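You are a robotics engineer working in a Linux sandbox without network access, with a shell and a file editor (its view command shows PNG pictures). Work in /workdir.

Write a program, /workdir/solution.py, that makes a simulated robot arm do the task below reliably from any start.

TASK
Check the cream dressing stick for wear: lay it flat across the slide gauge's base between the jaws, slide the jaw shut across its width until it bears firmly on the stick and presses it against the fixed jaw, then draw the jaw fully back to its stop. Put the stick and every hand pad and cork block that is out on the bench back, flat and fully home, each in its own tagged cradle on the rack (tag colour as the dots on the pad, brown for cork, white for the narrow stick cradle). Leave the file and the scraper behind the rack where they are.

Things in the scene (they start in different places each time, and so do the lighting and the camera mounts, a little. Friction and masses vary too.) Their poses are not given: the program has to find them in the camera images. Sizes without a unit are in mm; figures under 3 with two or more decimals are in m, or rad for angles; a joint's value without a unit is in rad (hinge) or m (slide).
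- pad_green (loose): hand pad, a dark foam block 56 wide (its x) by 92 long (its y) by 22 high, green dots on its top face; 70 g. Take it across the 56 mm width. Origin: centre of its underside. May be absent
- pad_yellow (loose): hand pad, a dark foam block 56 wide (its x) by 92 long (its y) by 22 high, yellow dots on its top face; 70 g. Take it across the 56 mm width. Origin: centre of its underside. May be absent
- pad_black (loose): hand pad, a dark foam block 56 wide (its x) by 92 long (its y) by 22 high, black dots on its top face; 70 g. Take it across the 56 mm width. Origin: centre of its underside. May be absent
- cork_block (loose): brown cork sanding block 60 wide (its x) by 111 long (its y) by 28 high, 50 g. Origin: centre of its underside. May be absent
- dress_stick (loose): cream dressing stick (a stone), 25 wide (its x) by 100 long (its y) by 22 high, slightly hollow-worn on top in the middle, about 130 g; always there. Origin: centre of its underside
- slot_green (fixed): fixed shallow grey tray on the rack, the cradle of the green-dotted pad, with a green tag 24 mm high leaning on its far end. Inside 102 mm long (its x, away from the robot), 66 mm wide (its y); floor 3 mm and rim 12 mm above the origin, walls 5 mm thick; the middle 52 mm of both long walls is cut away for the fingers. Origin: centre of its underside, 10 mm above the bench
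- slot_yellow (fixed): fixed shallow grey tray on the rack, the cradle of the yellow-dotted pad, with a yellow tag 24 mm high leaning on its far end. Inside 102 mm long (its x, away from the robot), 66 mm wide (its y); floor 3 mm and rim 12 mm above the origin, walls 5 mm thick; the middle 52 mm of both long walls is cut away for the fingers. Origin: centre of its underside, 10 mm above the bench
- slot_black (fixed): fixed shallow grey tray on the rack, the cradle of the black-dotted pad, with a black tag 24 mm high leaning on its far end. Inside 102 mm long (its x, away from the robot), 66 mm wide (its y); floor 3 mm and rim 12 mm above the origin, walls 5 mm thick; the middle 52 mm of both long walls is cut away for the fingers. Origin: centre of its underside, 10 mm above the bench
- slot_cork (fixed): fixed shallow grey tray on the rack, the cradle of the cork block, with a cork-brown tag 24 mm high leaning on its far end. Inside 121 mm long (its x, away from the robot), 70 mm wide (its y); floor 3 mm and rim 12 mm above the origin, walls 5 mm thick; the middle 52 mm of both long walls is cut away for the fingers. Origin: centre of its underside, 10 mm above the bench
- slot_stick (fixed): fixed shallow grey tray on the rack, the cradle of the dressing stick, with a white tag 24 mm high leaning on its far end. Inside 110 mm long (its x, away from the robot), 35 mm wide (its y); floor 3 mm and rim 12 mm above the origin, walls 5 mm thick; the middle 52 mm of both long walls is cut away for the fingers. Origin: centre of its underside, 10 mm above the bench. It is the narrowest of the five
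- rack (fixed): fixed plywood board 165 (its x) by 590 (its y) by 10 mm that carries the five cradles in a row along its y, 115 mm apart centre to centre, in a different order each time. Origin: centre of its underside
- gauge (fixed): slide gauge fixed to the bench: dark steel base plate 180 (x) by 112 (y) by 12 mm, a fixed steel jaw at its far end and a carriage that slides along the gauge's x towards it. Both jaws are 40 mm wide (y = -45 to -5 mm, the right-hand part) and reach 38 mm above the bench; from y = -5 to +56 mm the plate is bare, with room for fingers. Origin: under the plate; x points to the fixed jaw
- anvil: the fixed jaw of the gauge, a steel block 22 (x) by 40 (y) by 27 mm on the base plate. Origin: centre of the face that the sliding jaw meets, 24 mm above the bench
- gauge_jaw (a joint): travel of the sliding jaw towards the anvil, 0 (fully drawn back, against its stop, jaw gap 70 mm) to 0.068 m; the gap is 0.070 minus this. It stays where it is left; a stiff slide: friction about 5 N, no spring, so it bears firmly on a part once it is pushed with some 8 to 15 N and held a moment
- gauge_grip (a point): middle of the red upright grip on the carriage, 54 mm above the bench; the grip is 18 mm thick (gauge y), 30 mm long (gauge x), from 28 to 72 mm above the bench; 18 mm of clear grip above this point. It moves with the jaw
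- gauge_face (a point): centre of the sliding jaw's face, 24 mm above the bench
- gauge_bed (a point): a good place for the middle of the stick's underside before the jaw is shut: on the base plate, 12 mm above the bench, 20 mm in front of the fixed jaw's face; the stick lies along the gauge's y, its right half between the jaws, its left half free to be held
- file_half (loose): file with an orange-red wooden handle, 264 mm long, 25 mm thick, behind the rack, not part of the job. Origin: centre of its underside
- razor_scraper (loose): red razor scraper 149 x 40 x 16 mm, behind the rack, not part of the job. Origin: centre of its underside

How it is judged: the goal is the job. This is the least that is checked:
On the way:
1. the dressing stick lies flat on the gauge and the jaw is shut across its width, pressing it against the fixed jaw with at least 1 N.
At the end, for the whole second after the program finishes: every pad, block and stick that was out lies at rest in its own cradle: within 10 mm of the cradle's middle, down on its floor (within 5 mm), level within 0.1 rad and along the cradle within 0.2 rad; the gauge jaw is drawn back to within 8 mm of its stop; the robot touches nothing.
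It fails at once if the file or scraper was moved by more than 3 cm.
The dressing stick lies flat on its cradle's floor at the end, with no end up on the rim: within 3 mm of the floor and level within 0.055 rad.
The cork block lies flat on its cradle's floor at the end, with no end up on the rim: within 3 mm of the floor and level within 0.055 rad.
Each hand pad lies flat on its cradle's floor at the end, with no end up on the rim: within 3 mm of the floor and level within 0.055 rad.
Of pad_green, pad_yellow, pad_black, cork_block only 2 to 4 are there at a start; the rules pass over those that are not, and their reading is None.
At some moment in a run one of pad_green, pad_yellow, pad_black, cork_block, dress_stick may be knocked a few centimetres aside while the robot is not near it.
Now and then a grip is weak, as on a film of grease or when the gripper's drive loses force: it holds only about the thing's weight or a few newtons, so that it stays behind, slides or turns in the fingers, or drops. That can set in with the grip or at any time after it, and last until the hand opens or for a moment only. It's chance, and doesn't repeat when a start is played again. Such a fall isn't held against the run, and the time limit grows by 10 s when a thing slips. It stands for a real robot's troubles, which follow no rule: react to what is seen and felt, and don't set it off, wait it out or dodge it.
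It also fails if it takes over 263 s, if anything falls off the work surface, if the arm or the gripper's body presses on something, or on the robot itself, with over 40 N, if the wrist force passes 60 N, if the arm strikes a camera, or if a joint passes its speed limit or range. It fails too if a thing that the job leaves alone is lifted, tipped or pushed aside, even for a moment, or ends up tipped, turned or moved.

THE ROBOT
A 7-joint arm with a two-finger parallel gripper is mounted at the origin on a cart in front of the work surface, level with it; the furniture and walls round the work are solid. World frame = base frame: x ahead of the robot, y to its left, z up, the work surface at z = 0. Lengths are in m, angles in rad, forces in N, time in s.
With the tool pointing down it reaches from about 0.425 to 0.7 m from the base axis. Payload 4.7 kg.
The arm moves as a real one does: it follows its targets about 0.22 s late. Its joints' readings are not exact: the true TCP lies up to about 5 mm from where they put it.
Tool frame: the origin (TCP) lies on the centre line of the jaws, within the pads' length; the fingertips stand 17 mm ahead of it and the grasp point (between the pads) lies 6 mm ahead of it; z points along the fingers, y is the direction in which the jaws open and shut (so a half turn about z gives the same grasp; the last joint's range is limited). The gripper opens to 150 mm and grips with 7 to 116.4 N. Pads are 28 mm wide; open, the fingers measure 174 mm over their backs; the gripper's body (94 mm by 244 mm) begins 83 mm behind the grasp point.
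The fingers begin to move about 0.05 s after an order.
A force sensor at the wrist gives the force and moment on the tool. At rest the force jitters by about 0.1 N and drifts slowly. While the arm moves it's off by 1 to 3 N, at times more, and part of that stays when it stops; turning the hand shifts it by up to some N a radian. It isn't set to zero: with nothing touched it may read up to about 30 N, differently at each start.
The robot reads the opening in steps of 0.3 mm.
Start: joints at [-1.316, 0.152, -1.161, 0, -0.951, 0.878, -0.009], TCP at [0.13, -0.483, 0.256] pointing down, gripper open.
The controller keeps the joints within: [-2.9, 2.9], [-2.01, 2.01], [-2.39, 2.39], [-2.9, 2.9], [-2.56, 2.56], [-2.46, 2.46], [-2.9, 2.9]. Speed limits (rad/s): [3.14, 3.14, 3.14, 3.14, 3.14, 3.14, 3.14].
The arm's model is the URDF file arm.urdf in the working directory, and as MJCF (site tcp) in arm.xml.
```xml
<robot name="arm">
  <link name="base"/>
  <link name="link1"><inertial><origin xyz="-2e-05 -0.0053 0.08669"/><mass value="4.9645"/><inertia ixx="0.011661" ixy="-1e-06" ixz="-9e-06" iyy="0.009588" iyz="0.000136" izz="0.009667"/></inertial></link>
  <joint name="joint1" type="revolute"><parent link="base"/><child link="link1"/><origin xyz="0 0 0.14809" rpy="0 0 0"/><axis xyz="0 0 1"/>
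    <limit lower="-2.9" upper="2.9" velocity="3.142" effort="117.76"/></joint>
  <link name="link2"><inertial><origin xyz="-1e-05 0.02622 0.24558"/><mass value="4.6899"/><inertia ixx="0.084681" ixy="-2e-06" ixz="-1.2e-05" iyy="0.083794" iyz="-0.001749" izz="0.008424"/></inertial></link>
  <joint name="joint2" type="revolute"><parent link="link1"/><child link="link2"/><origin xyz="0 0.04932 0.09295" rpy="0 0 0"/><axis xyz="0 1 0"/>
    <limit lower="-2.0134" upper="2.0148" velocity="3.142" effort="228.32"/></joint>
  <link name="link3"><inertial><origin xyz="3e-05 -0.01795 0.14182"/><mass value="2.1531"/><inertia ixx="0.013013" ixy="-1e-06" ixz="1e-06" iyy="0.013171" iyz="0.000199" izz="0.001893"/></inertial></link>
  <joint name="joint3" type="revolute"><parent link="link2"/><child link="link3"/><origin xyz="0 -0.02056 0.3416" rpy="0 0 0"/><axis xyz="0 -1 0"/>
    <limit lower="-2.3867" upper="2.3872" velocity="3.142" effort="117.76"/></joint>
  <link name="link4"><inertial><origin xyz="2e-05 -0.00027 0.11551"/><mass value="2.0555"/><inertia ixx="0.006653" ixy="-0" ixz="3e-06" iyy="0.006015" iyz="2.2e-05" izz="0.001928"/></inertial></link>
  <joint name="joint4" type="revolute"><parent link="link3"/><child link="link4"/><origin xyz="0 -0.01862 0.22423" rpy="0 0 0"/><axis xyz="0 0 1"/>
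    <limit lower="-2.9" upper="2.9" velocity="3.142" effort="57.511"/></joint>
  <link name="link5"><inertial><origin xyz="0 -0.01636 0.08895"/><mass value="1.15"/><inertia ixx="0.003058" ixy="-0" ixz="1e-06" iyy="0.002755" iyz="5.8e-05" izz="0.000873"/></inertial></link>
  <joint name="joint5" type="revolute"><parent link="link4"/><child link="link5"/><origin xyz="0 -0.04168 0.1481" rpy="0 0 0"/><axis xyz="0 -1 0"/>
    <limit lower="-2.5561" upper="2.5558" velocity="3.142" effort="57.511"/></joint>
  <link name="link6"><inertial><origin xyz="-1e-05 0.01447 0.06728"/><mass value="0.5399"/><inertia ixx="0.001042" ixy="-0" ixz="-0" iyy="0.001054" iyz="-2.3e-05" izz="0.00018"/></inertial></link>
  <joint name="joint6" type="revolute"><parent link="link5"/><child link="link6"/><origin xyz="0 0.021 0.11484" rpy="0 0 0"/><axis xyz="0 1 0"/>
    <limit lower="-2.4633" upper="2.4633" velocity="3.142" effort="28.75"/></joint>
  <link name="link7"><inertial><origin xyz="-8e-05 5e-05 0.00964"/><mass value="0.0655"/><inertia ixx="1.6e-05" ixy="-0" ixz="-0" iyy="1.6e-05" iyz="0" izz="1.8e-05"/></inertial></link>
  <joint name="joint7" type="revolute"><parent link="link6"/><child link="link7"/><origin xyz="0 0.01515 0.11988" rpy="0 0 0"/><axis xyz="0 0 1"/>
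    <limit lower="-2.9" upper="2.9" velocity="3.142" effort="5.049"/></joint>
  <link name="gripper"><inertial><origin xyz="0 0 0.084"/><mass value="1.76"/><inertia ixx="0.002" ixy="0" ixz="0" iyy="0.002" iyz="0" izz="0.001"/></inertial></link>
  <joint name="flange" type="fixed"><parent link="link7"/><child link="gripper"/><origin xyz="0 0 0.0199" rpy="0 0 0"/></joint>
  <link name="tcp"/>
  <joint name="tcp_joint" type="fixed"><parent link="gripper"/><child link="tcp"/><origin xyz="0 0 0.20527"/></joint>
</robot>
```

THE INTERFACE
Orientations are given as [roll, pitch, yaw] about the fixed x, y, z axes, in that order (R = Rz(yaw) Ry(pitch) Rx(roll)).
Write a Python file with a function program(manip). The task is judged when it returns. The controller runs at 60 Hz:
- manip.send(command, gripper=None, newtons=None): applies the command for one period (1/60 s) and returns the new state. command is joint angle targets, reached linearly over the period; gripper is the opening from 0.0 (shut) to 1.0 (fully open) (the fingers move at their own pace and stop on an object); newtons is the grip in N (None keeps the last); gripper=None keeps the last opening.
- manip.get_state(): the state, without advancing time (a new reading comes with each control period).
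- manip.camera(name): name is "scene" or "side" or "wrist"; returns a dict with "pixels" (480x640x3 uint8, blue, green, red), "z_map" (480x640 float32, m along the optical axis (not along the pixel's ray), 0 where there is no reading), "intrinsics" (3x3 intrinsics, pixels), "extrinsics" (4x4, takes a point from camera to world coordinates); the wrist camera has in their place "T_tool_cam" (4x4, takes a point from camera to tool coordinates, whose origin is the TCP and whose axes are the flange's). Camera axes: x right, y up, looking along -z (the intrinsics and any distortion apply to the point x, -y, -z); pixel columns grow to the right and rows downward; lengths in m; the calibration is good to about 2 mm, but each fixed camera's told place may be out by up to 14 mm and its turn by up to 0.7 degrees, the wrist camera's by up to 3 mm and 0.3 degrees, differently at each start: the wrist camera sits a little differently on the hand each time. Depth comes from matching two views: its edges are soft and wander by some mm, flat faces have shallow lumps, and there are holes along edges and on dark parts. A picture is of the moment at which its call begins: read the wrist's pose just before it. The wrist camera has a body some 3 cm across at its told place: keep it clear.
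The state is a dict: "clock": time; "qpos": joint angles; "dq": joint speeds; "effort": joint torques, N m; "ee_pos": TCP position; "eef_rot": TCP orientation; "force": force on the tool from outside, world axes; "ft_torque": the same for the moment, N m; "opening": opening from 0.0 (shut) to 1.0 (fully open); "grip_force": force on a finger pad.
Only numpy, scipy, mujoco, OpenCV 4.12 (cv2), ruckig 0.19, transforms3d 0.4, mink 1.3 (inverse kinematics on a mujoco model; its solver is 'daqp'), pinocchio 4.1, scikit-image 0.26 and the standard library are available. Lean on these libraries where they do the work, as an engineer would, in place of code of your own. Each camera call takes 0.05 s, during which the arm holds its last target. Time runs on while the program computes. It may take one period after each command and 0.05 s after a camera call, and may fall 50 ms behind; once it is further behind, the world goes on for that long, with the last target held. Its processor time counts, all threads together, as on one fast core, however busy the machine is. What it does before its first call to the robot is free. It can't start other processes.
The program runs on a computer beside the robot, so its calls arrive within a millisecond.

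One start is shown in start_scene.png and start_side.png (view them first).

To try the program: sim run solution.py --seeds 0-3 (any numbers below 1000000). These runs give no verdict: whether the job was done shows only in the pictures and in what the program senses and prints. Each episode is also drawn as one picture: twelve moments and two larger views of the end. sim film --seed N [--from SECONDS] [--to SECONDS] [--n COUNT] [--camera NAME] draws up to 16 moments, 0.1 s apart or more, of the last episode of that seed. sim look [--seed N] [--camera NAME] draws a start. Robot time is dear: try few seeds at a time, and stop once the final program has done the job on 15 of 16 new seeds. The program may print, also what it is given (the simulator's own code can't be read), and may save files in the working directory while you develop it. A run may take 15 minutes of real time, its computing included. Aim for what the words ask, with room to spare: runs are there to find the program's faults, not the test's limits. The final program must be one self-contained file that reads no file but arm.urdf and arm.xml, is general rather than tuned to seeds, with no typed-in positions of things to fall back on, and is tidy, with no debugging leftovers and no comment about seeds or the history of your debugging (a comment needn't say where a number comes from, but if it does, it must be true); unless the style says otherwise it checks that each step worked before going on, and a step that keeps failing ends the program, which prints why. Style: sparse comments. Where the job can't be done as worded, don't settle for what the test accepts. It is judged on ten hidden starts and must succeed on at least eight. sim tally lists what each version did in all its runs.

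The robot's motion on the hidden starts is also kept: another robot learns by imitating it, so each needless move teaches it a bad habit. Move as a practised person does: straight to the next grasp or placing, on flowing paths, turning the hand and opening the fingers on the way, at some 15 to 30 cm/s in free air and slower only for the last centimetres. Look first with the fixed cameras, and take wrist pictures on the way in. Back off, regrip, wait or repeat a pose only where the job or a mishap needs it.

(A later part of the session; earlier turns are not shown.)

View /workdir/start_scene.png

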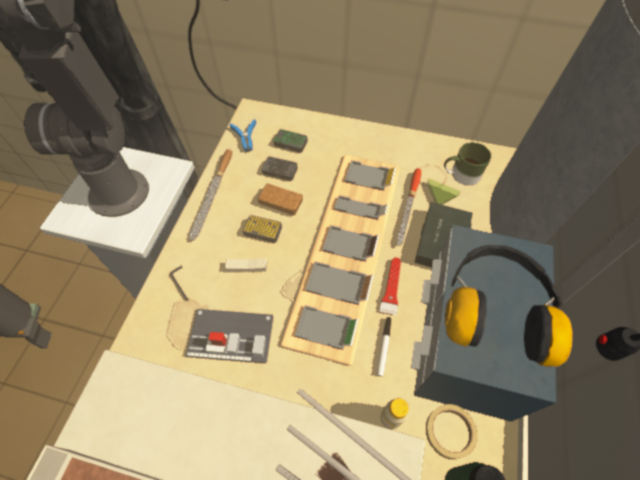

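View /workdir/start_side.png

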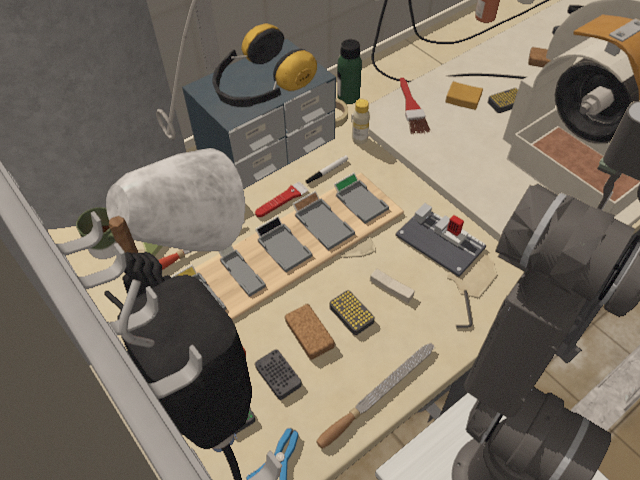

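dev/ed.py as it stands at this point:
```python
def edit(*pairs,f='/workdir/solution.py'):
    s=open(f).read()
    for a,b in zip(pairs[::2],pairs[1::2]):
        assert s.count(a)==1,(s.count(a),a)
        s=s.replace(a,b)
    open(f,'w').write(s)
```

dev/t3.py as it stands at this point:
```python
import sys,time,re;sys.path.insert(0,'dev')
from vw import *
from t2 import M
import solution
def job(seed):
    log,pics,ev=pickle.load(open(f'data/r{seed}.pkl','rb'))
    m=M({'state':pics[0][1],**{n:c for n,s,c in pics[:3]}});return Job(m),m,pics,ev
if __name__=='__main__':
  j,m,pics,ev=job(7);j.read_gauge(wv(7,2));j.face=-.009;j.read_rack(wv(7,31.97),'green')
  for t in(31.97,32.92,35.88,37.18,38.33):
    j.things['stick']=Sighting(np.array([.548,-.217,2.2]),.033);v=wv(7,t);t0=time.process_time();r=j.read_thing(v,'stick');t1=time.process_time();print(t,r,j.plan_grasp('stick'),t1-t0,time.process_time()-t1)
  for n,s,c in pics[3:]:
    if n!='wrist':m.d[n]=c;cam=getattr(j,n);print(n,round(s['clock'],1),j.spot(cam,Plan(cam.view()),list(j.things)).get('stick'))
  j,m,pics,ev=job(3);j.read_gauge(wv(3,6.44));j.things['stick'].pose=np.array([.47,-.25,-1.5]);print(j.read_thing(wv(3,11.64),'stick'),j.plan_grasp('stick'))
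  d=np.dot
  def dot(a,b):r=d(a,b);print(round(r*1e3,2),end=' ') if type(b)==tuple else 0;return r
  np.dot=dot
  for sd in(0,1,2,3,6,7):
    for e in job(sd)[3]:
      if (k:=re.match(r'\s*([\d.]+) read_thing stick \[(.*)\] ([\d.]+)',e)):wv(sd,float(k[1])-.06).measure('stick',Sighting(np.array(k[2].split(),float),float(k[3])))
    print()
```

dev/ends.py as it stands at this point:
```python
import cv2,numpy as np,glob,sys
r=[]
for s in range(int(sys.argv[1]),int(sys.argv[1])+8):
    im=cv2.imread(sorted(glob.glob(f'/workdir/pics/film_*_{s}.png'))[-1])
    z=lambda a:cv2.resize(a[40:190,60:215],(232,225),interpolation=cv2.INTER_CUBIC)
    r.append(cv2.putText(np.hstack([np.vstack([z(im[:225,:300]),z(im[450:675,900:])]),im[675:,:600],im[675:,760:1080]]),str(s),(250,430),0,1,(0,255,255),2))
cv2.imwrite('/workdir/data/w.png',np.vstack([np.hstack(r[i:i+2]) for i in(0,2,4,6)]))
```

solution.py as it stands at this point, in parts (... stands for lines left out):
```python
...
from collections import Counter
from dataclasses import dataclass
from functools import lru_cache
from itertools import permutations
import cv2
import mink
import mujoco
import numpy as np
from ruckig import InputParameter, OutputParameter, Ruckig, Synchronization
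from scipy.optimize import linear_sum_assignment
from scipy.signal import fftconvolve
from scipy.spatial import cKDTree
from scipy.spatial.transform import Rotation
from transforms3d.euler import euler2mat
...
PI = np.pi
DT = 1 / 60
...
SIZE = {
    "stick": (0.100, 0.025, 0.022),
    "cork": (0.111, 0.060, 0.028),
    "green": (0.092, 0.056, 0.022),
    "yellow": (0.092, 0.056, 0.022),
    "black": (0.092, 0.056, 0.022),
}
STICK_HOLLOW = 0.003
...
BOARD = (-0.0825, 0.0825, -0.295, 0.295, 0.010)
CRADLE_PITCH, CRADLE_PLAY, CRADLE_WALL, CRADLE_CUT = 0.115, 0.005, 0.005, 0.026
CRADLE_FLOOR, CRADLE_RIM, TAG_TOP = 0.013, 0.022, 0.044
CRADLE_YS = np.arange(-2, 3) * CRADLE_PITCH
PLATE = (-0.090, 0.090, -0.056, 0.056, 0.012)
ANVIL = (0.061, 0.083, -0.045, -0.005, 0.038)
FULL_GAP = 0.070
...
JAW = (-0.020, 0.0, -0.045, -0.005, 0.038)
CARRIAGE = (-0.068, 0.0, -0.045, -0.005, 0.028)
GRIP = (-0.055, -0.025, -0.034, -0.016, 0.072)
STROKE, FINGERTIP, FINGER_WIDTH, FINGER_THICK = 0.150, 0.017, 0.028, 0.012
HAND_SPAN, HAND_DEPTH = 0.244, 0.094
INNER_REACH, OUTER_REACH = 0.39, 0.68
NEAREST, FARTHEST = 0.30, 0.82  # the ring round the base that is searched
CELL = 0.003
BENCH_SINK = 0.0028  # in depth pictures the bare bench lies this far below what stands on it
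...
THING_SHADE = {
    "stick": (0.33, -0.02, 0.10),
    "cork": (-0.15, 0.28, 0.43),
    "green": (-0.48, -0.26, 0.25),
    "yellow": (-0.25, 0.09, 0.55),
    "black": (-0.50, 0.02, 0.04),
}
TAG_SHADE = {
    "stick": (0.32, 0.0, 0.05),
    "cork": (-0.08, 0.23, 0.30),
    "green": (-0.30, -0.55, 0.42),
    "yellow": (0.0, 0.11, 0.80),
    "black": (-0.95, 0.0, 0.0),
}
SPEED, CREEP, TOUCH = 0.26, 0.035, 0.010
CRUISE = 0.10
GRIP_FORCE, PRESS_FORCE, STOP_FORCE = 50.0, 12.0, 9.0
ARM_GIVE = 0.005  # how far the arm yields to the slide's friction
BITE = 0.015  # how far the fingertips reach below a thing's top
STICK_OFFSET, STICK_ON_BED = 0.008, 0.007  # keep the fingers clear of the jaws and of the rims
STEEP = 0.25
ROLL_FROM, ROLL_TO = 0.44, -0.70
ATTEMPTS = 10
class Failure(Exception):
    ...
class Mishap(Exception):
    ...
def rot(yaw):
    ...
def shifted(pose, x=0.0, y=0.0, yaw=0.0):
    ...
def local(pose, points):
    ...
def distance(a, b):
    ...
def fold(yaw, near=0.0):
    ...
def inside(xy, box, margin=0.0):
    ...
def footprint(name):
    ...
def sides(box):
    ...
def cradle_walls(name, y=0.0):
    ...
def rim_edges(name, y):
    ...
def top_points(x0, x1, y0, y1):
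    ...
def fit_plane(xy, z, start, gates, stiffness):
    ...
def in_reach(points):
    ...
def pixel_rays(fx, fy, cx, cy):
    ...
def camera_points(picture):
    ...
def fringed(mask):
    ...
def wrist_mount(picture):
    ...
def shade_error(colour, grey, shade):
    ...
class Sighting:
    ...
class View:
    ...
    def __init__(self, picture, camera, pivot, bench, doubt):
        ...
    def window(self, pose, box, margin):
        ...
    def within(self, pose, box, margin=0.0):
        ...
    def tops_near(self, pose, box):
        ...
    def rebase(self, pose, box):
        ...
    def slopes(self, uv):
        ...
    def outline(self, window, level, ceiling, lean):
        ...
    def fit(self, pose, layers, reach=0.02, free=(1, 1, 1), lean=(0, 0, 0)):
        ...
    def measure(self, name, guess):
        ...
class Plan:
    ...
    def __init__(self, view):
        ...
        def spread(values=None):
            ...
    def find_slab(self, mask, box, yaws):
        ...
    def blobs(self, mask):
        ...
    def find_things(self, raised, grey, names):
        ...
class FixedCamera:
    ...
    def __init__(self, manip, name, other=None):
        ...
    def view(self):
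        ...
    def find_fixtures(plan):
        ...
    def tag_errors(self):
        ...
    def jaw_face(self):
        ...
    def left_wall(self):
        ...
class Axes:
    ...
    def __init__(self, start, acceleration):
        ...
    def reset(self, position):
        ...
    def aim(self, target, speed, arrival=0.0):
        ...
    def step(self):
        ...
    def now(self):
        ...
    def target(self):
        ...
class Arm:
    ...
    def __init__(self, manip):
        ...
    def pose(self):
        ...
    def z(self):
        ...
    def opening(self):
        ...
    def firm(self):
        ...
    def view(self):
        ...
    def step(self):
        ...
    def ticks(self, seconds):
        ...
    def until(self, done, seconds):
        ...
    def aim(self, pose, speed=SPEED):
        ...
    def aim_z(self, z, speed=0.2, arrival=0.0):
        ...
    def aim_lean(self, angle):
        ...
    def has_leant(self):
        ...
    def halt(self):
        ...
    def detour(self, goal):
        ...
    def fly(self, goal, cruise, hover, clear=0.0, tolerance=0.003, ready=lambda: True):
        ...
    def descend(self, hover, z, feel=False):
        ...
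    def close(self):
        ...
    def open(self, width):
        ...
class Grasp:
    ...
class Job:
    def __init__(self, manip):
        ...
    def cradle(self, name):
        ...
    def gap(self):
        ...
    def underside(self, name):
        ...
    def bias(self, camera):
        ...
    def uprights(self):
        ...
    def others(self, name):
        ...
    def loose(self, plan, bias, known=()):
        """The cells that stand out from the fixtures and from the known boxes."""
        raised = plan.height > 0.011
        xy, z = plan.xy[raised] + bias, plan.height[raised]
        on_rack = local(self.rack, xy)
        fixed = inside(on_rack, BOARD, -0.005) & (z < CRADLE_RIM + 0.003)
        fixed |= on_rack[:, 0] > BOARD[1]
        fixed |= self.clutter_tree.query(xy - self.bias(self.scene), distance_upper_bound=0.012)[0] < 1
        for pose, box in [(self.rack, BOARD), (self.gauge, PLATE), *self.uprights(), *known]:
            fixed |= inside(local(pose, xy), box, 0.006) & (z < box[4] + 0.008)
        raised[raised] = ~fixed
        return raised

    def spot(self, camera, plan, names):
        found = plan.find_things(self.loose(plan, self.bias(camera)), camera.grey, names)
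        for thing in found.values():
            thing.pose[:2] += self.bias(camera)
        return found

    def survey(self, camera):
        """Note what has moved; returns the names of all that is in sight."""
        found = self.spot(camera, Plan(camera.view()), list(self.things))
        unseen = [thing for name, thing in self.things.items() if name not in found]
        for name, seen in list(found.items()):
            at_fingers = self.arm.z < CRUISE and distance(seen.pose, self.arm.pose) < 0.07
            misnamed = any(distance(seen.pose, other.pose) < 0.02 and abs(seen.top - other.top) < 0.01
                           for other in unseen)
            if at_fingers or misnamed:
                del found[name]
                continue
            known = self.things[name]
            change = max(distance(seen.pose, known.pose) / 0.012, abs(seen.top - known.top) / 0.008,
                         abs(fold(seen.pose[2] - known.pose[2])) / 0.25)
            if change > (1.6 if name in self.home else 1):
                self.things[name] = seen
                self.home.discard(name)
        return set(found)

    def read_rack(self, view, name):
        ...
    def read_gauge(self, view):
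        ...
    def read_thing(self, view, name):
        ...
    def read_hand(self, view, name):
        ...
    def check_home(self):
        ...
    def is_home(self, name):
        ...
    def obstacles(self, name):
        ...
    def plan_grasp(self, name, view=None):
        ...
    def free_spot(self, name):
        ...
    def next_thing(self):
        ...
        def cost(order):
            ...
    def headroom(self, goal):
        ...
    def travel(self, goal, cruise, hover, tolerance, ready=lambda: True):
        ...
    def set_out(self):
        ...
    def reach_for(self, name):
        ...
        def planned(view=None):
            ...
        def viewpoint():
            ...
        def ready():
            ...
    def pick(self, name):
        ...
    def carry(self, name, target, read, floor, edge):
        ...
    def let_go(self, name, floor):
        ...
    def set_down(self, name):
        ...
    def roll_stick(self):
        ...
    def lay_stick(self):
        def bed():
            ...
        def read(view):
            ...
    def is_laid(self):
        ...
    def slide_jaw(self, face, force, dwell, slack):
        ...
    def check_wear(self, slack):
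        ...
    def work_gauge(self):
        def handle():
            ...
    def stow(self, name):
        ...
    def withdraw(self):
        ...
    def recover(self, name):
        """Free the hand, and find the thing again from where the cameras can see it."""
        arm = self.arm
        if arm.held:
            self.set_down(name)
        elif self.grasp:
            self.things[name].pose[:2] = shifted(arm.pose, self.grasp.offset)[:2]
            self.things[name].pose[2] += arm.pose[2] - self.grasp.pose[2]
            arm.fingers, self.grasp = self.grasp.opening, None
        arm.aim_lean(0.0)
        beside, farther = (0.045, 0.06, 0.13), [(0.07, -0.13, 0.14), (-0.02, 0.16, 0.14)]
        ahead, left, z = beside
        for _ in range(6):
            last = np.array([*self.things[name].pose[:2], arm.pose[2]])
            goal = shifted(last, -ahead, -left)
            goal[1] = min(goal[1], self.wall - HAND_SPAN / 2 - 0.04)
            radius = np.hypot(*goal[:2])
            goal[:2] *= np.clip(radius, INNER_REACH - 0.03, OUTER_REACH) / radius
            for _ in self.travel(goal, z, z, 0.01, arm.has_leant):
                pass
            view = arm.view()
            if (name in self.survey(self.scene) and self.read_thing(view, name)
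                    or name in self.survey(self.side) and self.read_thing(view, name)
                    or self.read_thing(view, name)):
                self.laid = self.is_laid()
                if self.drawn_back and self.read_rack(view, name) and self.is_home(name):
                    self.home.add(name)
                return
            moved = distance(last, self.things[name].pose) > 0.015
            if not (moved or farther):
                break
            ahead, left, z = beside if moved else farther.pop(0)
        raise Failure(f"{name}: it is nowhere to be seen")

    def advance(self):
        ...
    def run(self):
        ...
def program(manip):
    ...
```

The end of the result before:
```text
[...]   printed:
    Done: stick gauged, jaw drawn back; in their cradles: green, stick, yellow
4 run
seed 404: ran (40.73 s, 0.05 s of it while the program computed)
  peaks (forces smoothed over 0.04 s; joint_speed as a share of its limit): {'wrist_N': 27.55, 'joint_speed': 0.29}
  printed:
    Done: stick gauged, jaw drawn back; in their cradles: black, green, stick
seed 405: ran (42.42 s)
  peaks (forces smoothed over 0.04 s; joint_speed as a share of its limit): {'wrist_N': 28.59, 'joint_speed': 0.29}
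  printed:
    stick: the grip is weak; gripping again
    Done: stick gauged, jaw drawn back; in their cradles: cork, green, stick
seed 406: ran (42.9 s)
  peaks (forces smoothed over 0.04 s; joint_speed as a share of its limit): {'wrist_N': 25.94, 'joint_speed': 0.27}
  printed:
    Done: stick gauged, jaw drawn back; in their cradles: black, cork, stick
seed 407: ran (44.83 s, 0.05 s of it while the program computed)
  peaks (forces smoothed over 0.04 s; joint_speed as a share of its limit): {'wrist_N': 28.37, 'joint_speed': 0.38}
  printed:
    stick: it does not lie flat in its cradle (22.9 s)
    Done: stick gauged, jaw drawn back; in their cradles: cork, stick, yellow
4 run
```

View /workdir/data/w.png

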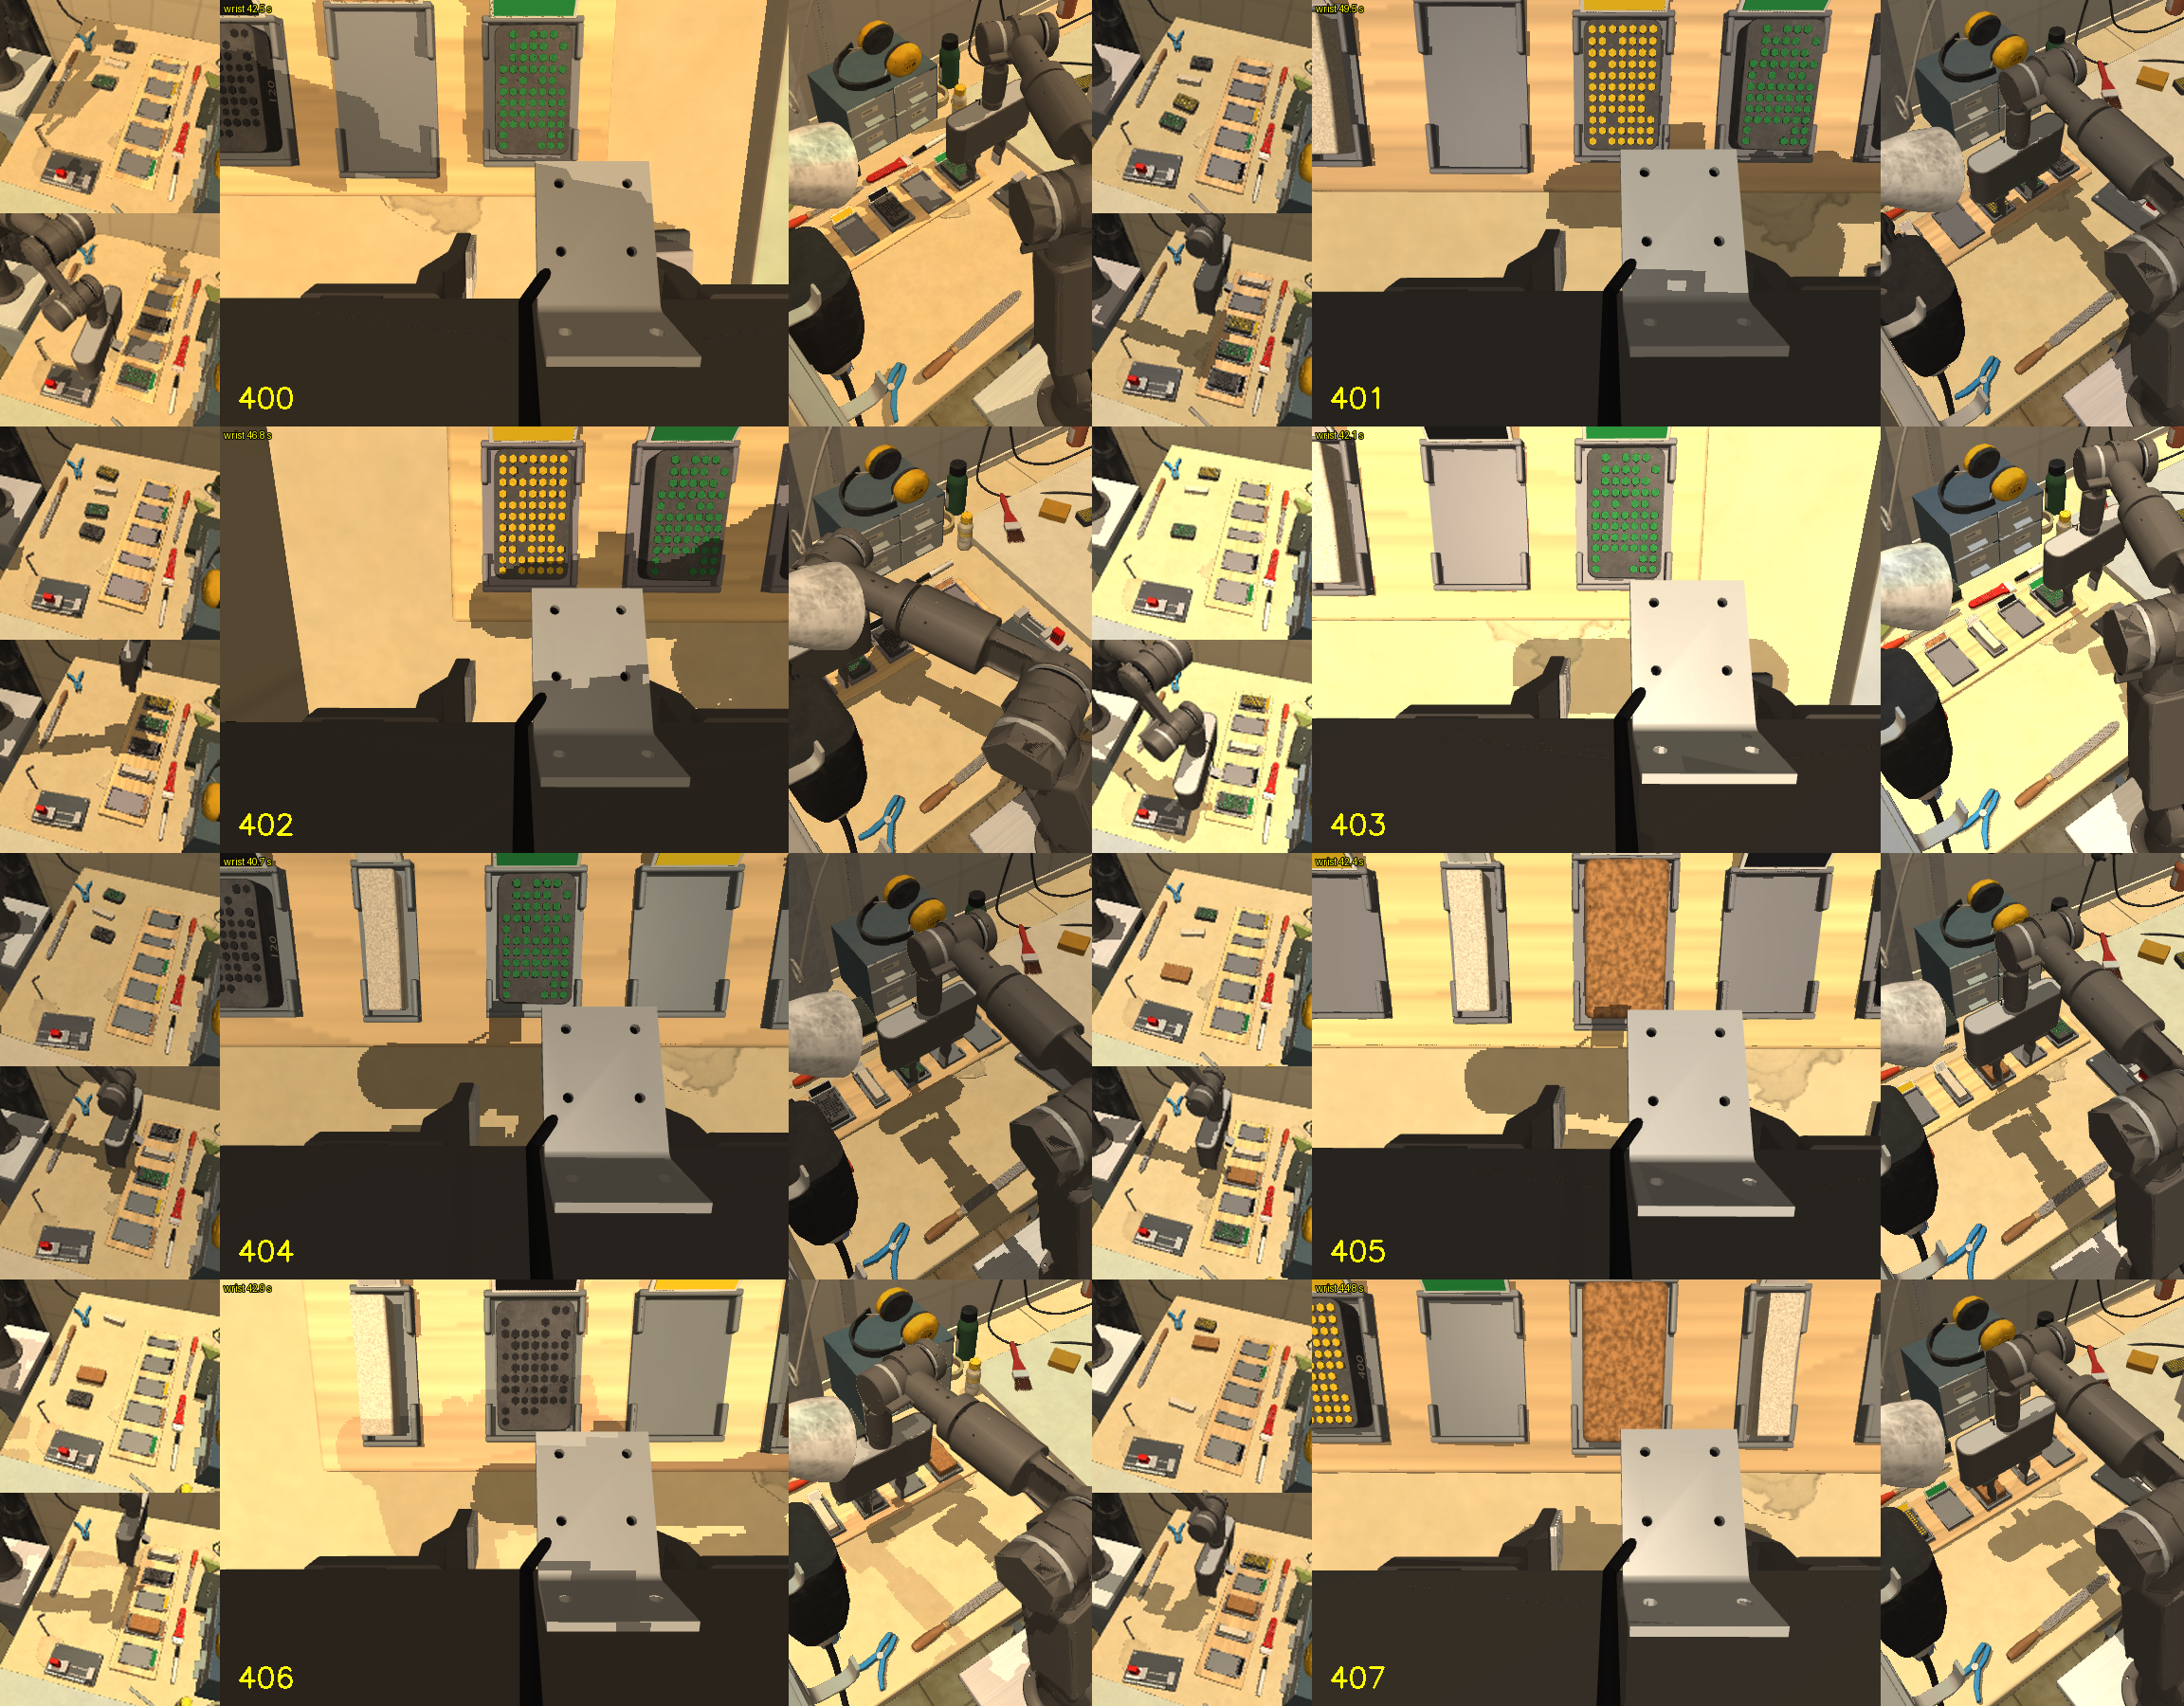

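```bash
cd /workdir; cp $(sim film --seed 406 --from 25.5 --to 29.5 --n 12 --camera wrist | awk '{print $2}') data/a.png; cp $(sim film --seed 407 --from 22.4 --to 26 --n 8 --camera wrist | awk '{print $2}') data/b.png; python3 -c "
import cv2,numpy as np,glob
cv2.imwrite('data/w.png',np.hstack([cv2.resize(cv2.imread(glob.glob(f'pics/film_*_{s}.png')[-1])[675:900,80:400],None,fx=3,fy=3,interpolation=cv2.INTER_CUBIC) for s in(406,301)]))"
```

View /workdir/data/w.png

View /workdir/data/a.png

View /workdir/data/b.png

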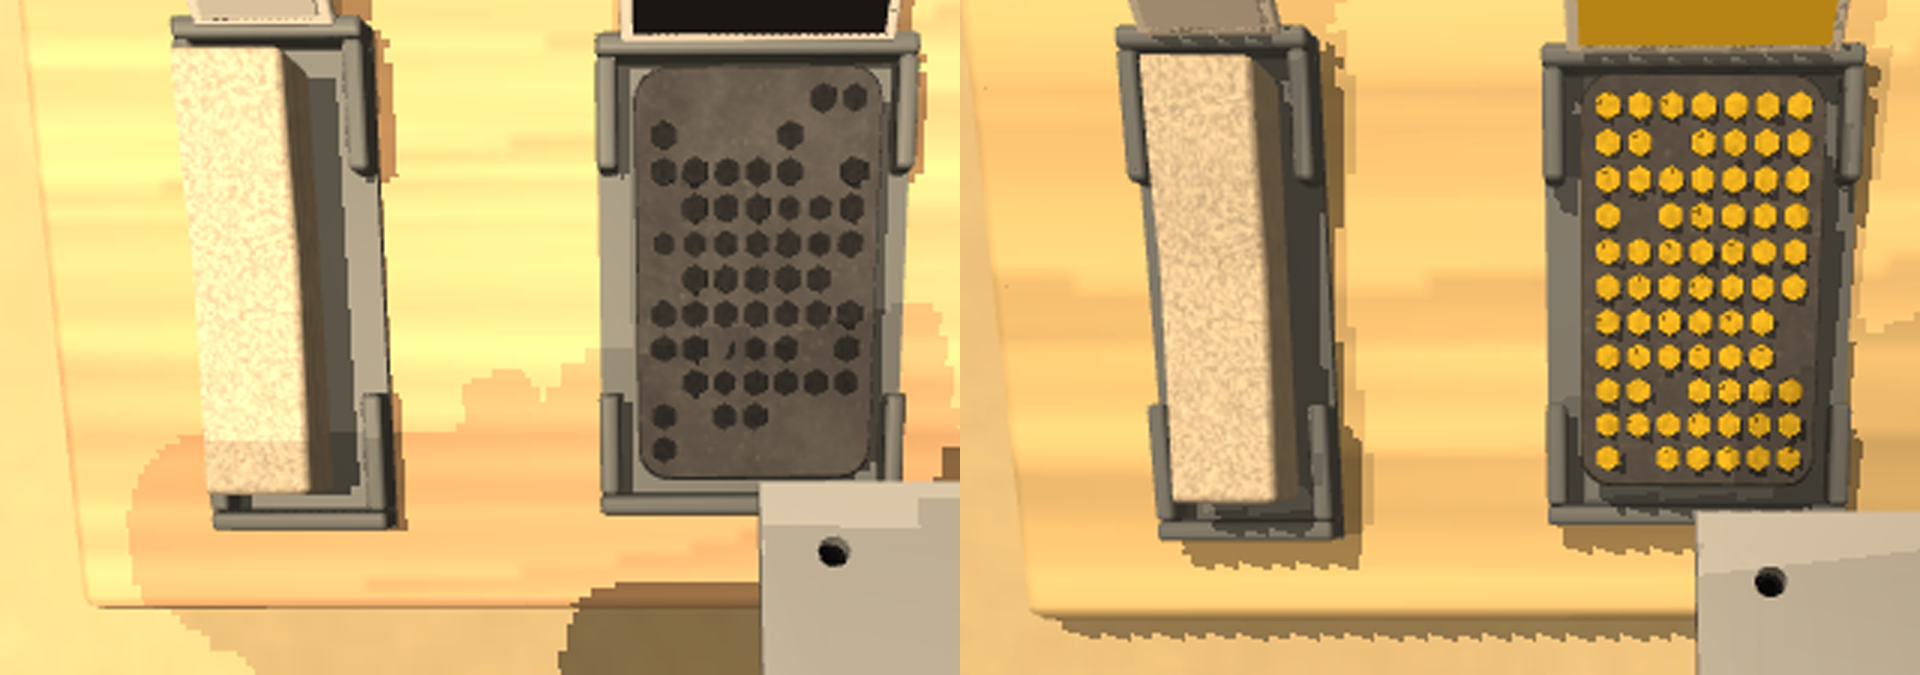

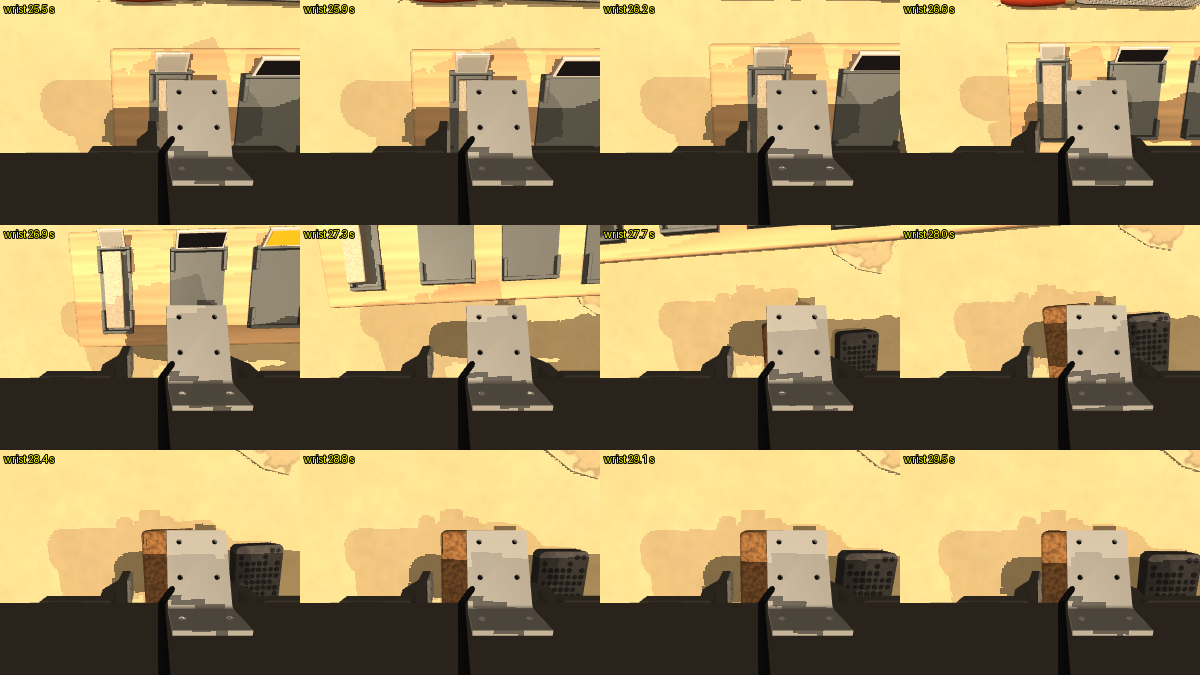

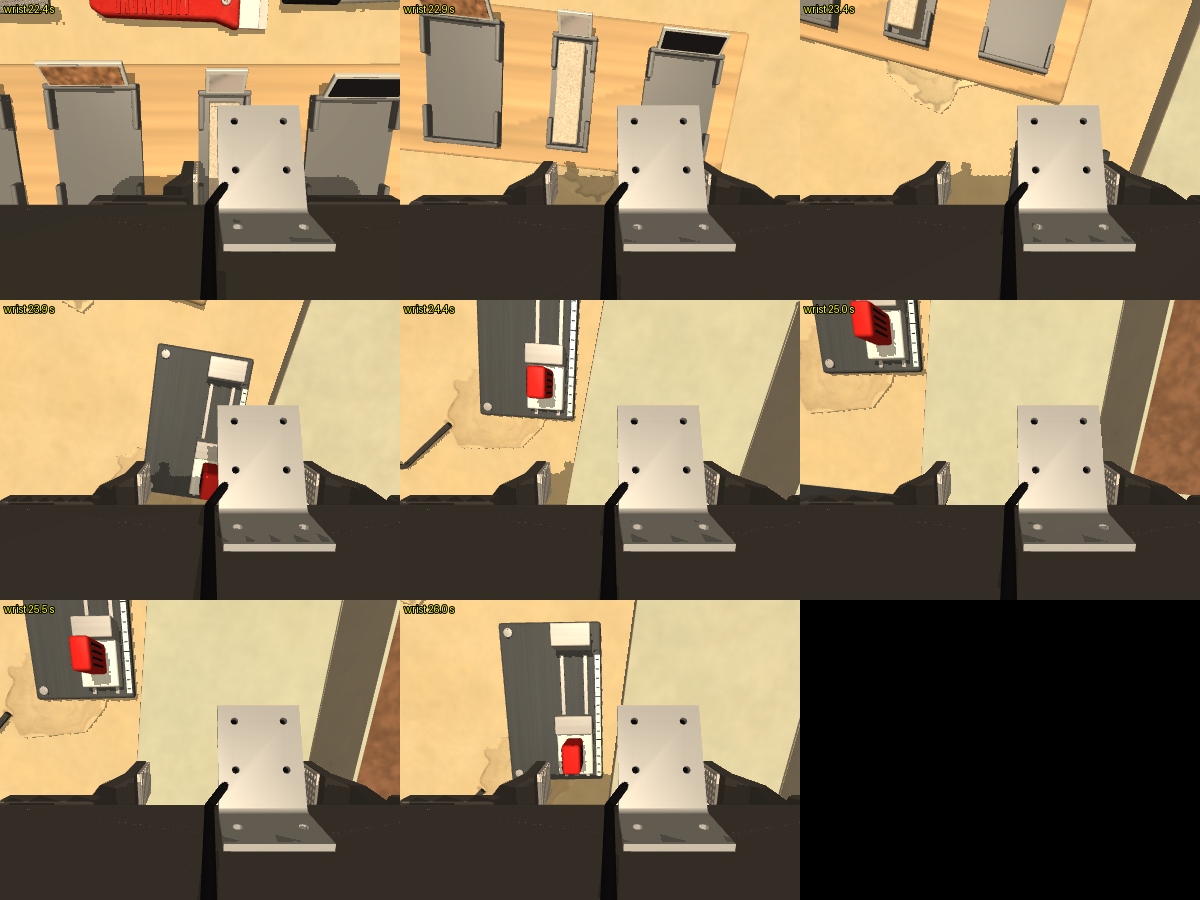

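```bash
cd /workdir; python3 - <<'E'
import sys;sys.path.insert(0,'dev')
from ed import edit
edit("        fixed |= on_rack[:, 0] > BOARD[1]\n","        fixed |= (on_rack[:, 0] > BOARD[1]) | (xy[:, 1] < self.gauge[1] + PLATE[2])\n",
"def survey(self, camera):","def survey(self, camera, stray=0.10):",
'''"""Note what has moved; returns''','''"""Note what has moved, by up to stray; returns''',
'''            if at_fingers or misnamed:
                del found[name]
                continue
            known = self.things[name]
''','''            known = self.things[name]
            if at_fingers or misnamed or distance(seen.pose, known.pose) > stray:
                del found[name]
                continue
''',
"name in self.survey(self.scene) and","name in self.survey(self.scene, 0.35) and",
"name in self.survey(self.side) and","name in self.survey(self.side, 0.35) and")
from t3 import *
for sd in(0,1,2,3,6,7,100,101,102,103):
    j,m,pics,ev=job(sd);j.face=-.009;o=set()
    for n,s,c in pics[3:]:
        if n!='wrist':
            m.d[n]=c;cam=getattr(j,n)
            o|={f'{k}({t.pose[0]:.1f},{t.pose[1]:.1f})' for k,t in j.spot(cam,Plan(cam.view()),list(SIZE)).items()}
    print(sd,sorted(j.things),*sorted(o))
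E
md5sum solution.py; sim run solution.py --seeds 407,500-502 | grep -v picture:; sim run solution.py --seeds 503-507 | grep -v picture:; python3 dev/ends.py 500
```

View /workdir/data/w.png

```text
0 ['black', 'cork', 'stick', 'yellow'] black(0.4,-0.1) black(0.6,-0.2) cork(0.4,0.2) cork(0.7,0.2) stick(0.7,0.1) yellow(0.4,0.1) yellow(0.7,-0.0)
1 ['black', 'green', 'stick'] black(0.4,0.1) black(0.7,0.0) green(0.4,-0.1) green(0.6,0.1) stick(0.6,0.2)
2 ['black', 'cork', 'green', 'stick', 'yellow'] black(0.4,-0.0) black(0.6,-0.1) cork(0.4,-0.1) cork(0.7,0.2) green(0.4,0.3) green(0.7,0.1) stick(0.6,-0.2) yellow(0.4,0.2) yellow(0.6,-0.0) yellow(0.7,-0.0)
3 ['cork', 'green', 'stick', 'yellow'] cork(0.4,0.2) green(0.4,-0.1) stick(0.5,-0.0) stick(0.5,-0.2) yellow(0.4,0.3)
6 ['green', 'stick', 'yellow'] green(0.4,0.0) green(0.7,0.2) stick(0.7,-0.0) yellow(0.4,0.2) yellow(0.7,-0.2)
7 ['black', 'stick', 'yellow'] black(0.4,-0.1) stick(0.4,-0.2) stick(0.5,-0.2) yellow(0.4,0.1)
100 ['black', 'green', 'stick'] black(0.4,-0.1) black(0.7,0.2) green(0.4,0.3) green(0.7,0.1) stick(0.7,-0.1)
101 ['black', 'green', 'stick'] black(0.4,0.1) black(0.7,0.1) green(0.4,-0.1) green(0.6,0.2) stick(0.7,0.0)
102 ['black', 'cork', 'green', 'stick'] black(0.4,0.1) black(0.6,-0.1) cork(0.4,-0.1) cork(0.6,-0.0) cork(0.7,-0.0) green(0.4,0.3) green(0.6,-0.2) stick(0.6,0.2) stick(0.7,0.2)
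103 ['black', 'cork', 'green', 'stick', 'yellow'] black(0.4,0.3) black(0.6,0.1) cork(0.4,-0.1) cork(0.6,0.2) green(0.4,-0.1) green(0.7,-0.1) stick(0.7,-0.2) stick(0.7,-0.3) yellow(0.4,0.2) yellow(0.6,-0.0)
d2ea8988a930beb4081fc0ba71cda909  solution.py
seed 407: ran (41.5 s)
  peaks (forces smoothed over 0.04 s; joint_speed as a share of its limit): {'wrist_N': 27.73, 'joint_speed': 0.38}
  printed:
    cork: the grip is weak; gripping again
    cork: the grip is weak; gripping again
    Done: stick gauged, jaw drawn back; in their cradles: cork, stick, yellow
seed 500: ran (41.63 s, 0.05 s of it while the program computed)
  peaks (forces smoothed over 0.04 s; joint_speed as a share of its limit): {'wrist_N': 27.08, 'joint_speed': 0.27}
  printed:
    Done: stick gauged, jaw drawn back; in their cradles: green, stick, yellow
seed 501: ran (42.22 s)
  peaks (forces smoothed over 0.04 s; joint_speed as a share of its limit): {'wrist_N': 27.8, 'joint_speed': 0.29}
  printed:
    Done: stick gauged, jaw drawn back; in their cradles: black, cork, stick
seed 502: ran (51.85 s)
  peaks (forces smoothed over 0.04 s; joint_speed as a share of its limit): {'wrist_N': 28.25, 'joint_speed': 0.37}
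  printed:
    cork: the grip is weak; gripping again
    yellow: the grip is weak; gripping again
    Done: stick gauged, jaw drawn back; in their cradles: cork, green, stick, yellow
4 run
seed 503: ran (55.03 s, 0.17 s of it while the program computed)
  peaks (forces smoothed over 0.04 s; joint_speed as a share of its limit): {'wrist_N': 28.22, 'joint_speed': 0.42}
  printed:
    Done: stick gauged, jaw drawn back; in their cradles: black, green, stick, yellow
seed 504: ran (55.0 s, 0.15 s of it while the program computed)
  peaks (forces smoothed over 0.04 s; joint_speed as a share of its limit): {'wrist_N': 27.16, 'joint_speed': 0.42}
  printed:
    Done: stick gauged, jaw drawn back; in their cradles: black, cork, green, stick, yellow
seed 505: ran (42.22 s, 0.18 s of it while the program computed)
  peaks (forces smoothed over 0.04 s; joint_speed as a share of its limit): {'wrist_N': 25.84, 'joint_speed': 0.29}
  printed:
    Done: stick gauged, jaw drawn back; in their cradles: black, stick, yellow
seed 506: ran (43.63 s, 0.17 s of it while the program computed)
  peaks (forces smoothed over 0.04 s; joint_speed as a share of its limit): {'wrist_N': 29.53, 'joint_speed': 0.29}
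  printed:
    green: the grip is weak; gripping again
    Done: stick gauged, jaw drawn back; in their cradles: cork, green, stick
seed 507: ran (36.7 s)
  peaks (forces smoothed over 0.04 s; joint_speed as a share of its limit): {'wrist_N': 28.85, 'joint_speed': 0.24}
  printed:
    black: the grip is weak; gripping again
    Done: stick gauged, jaw drawn back; in their cradles: black, stick
5 run
```

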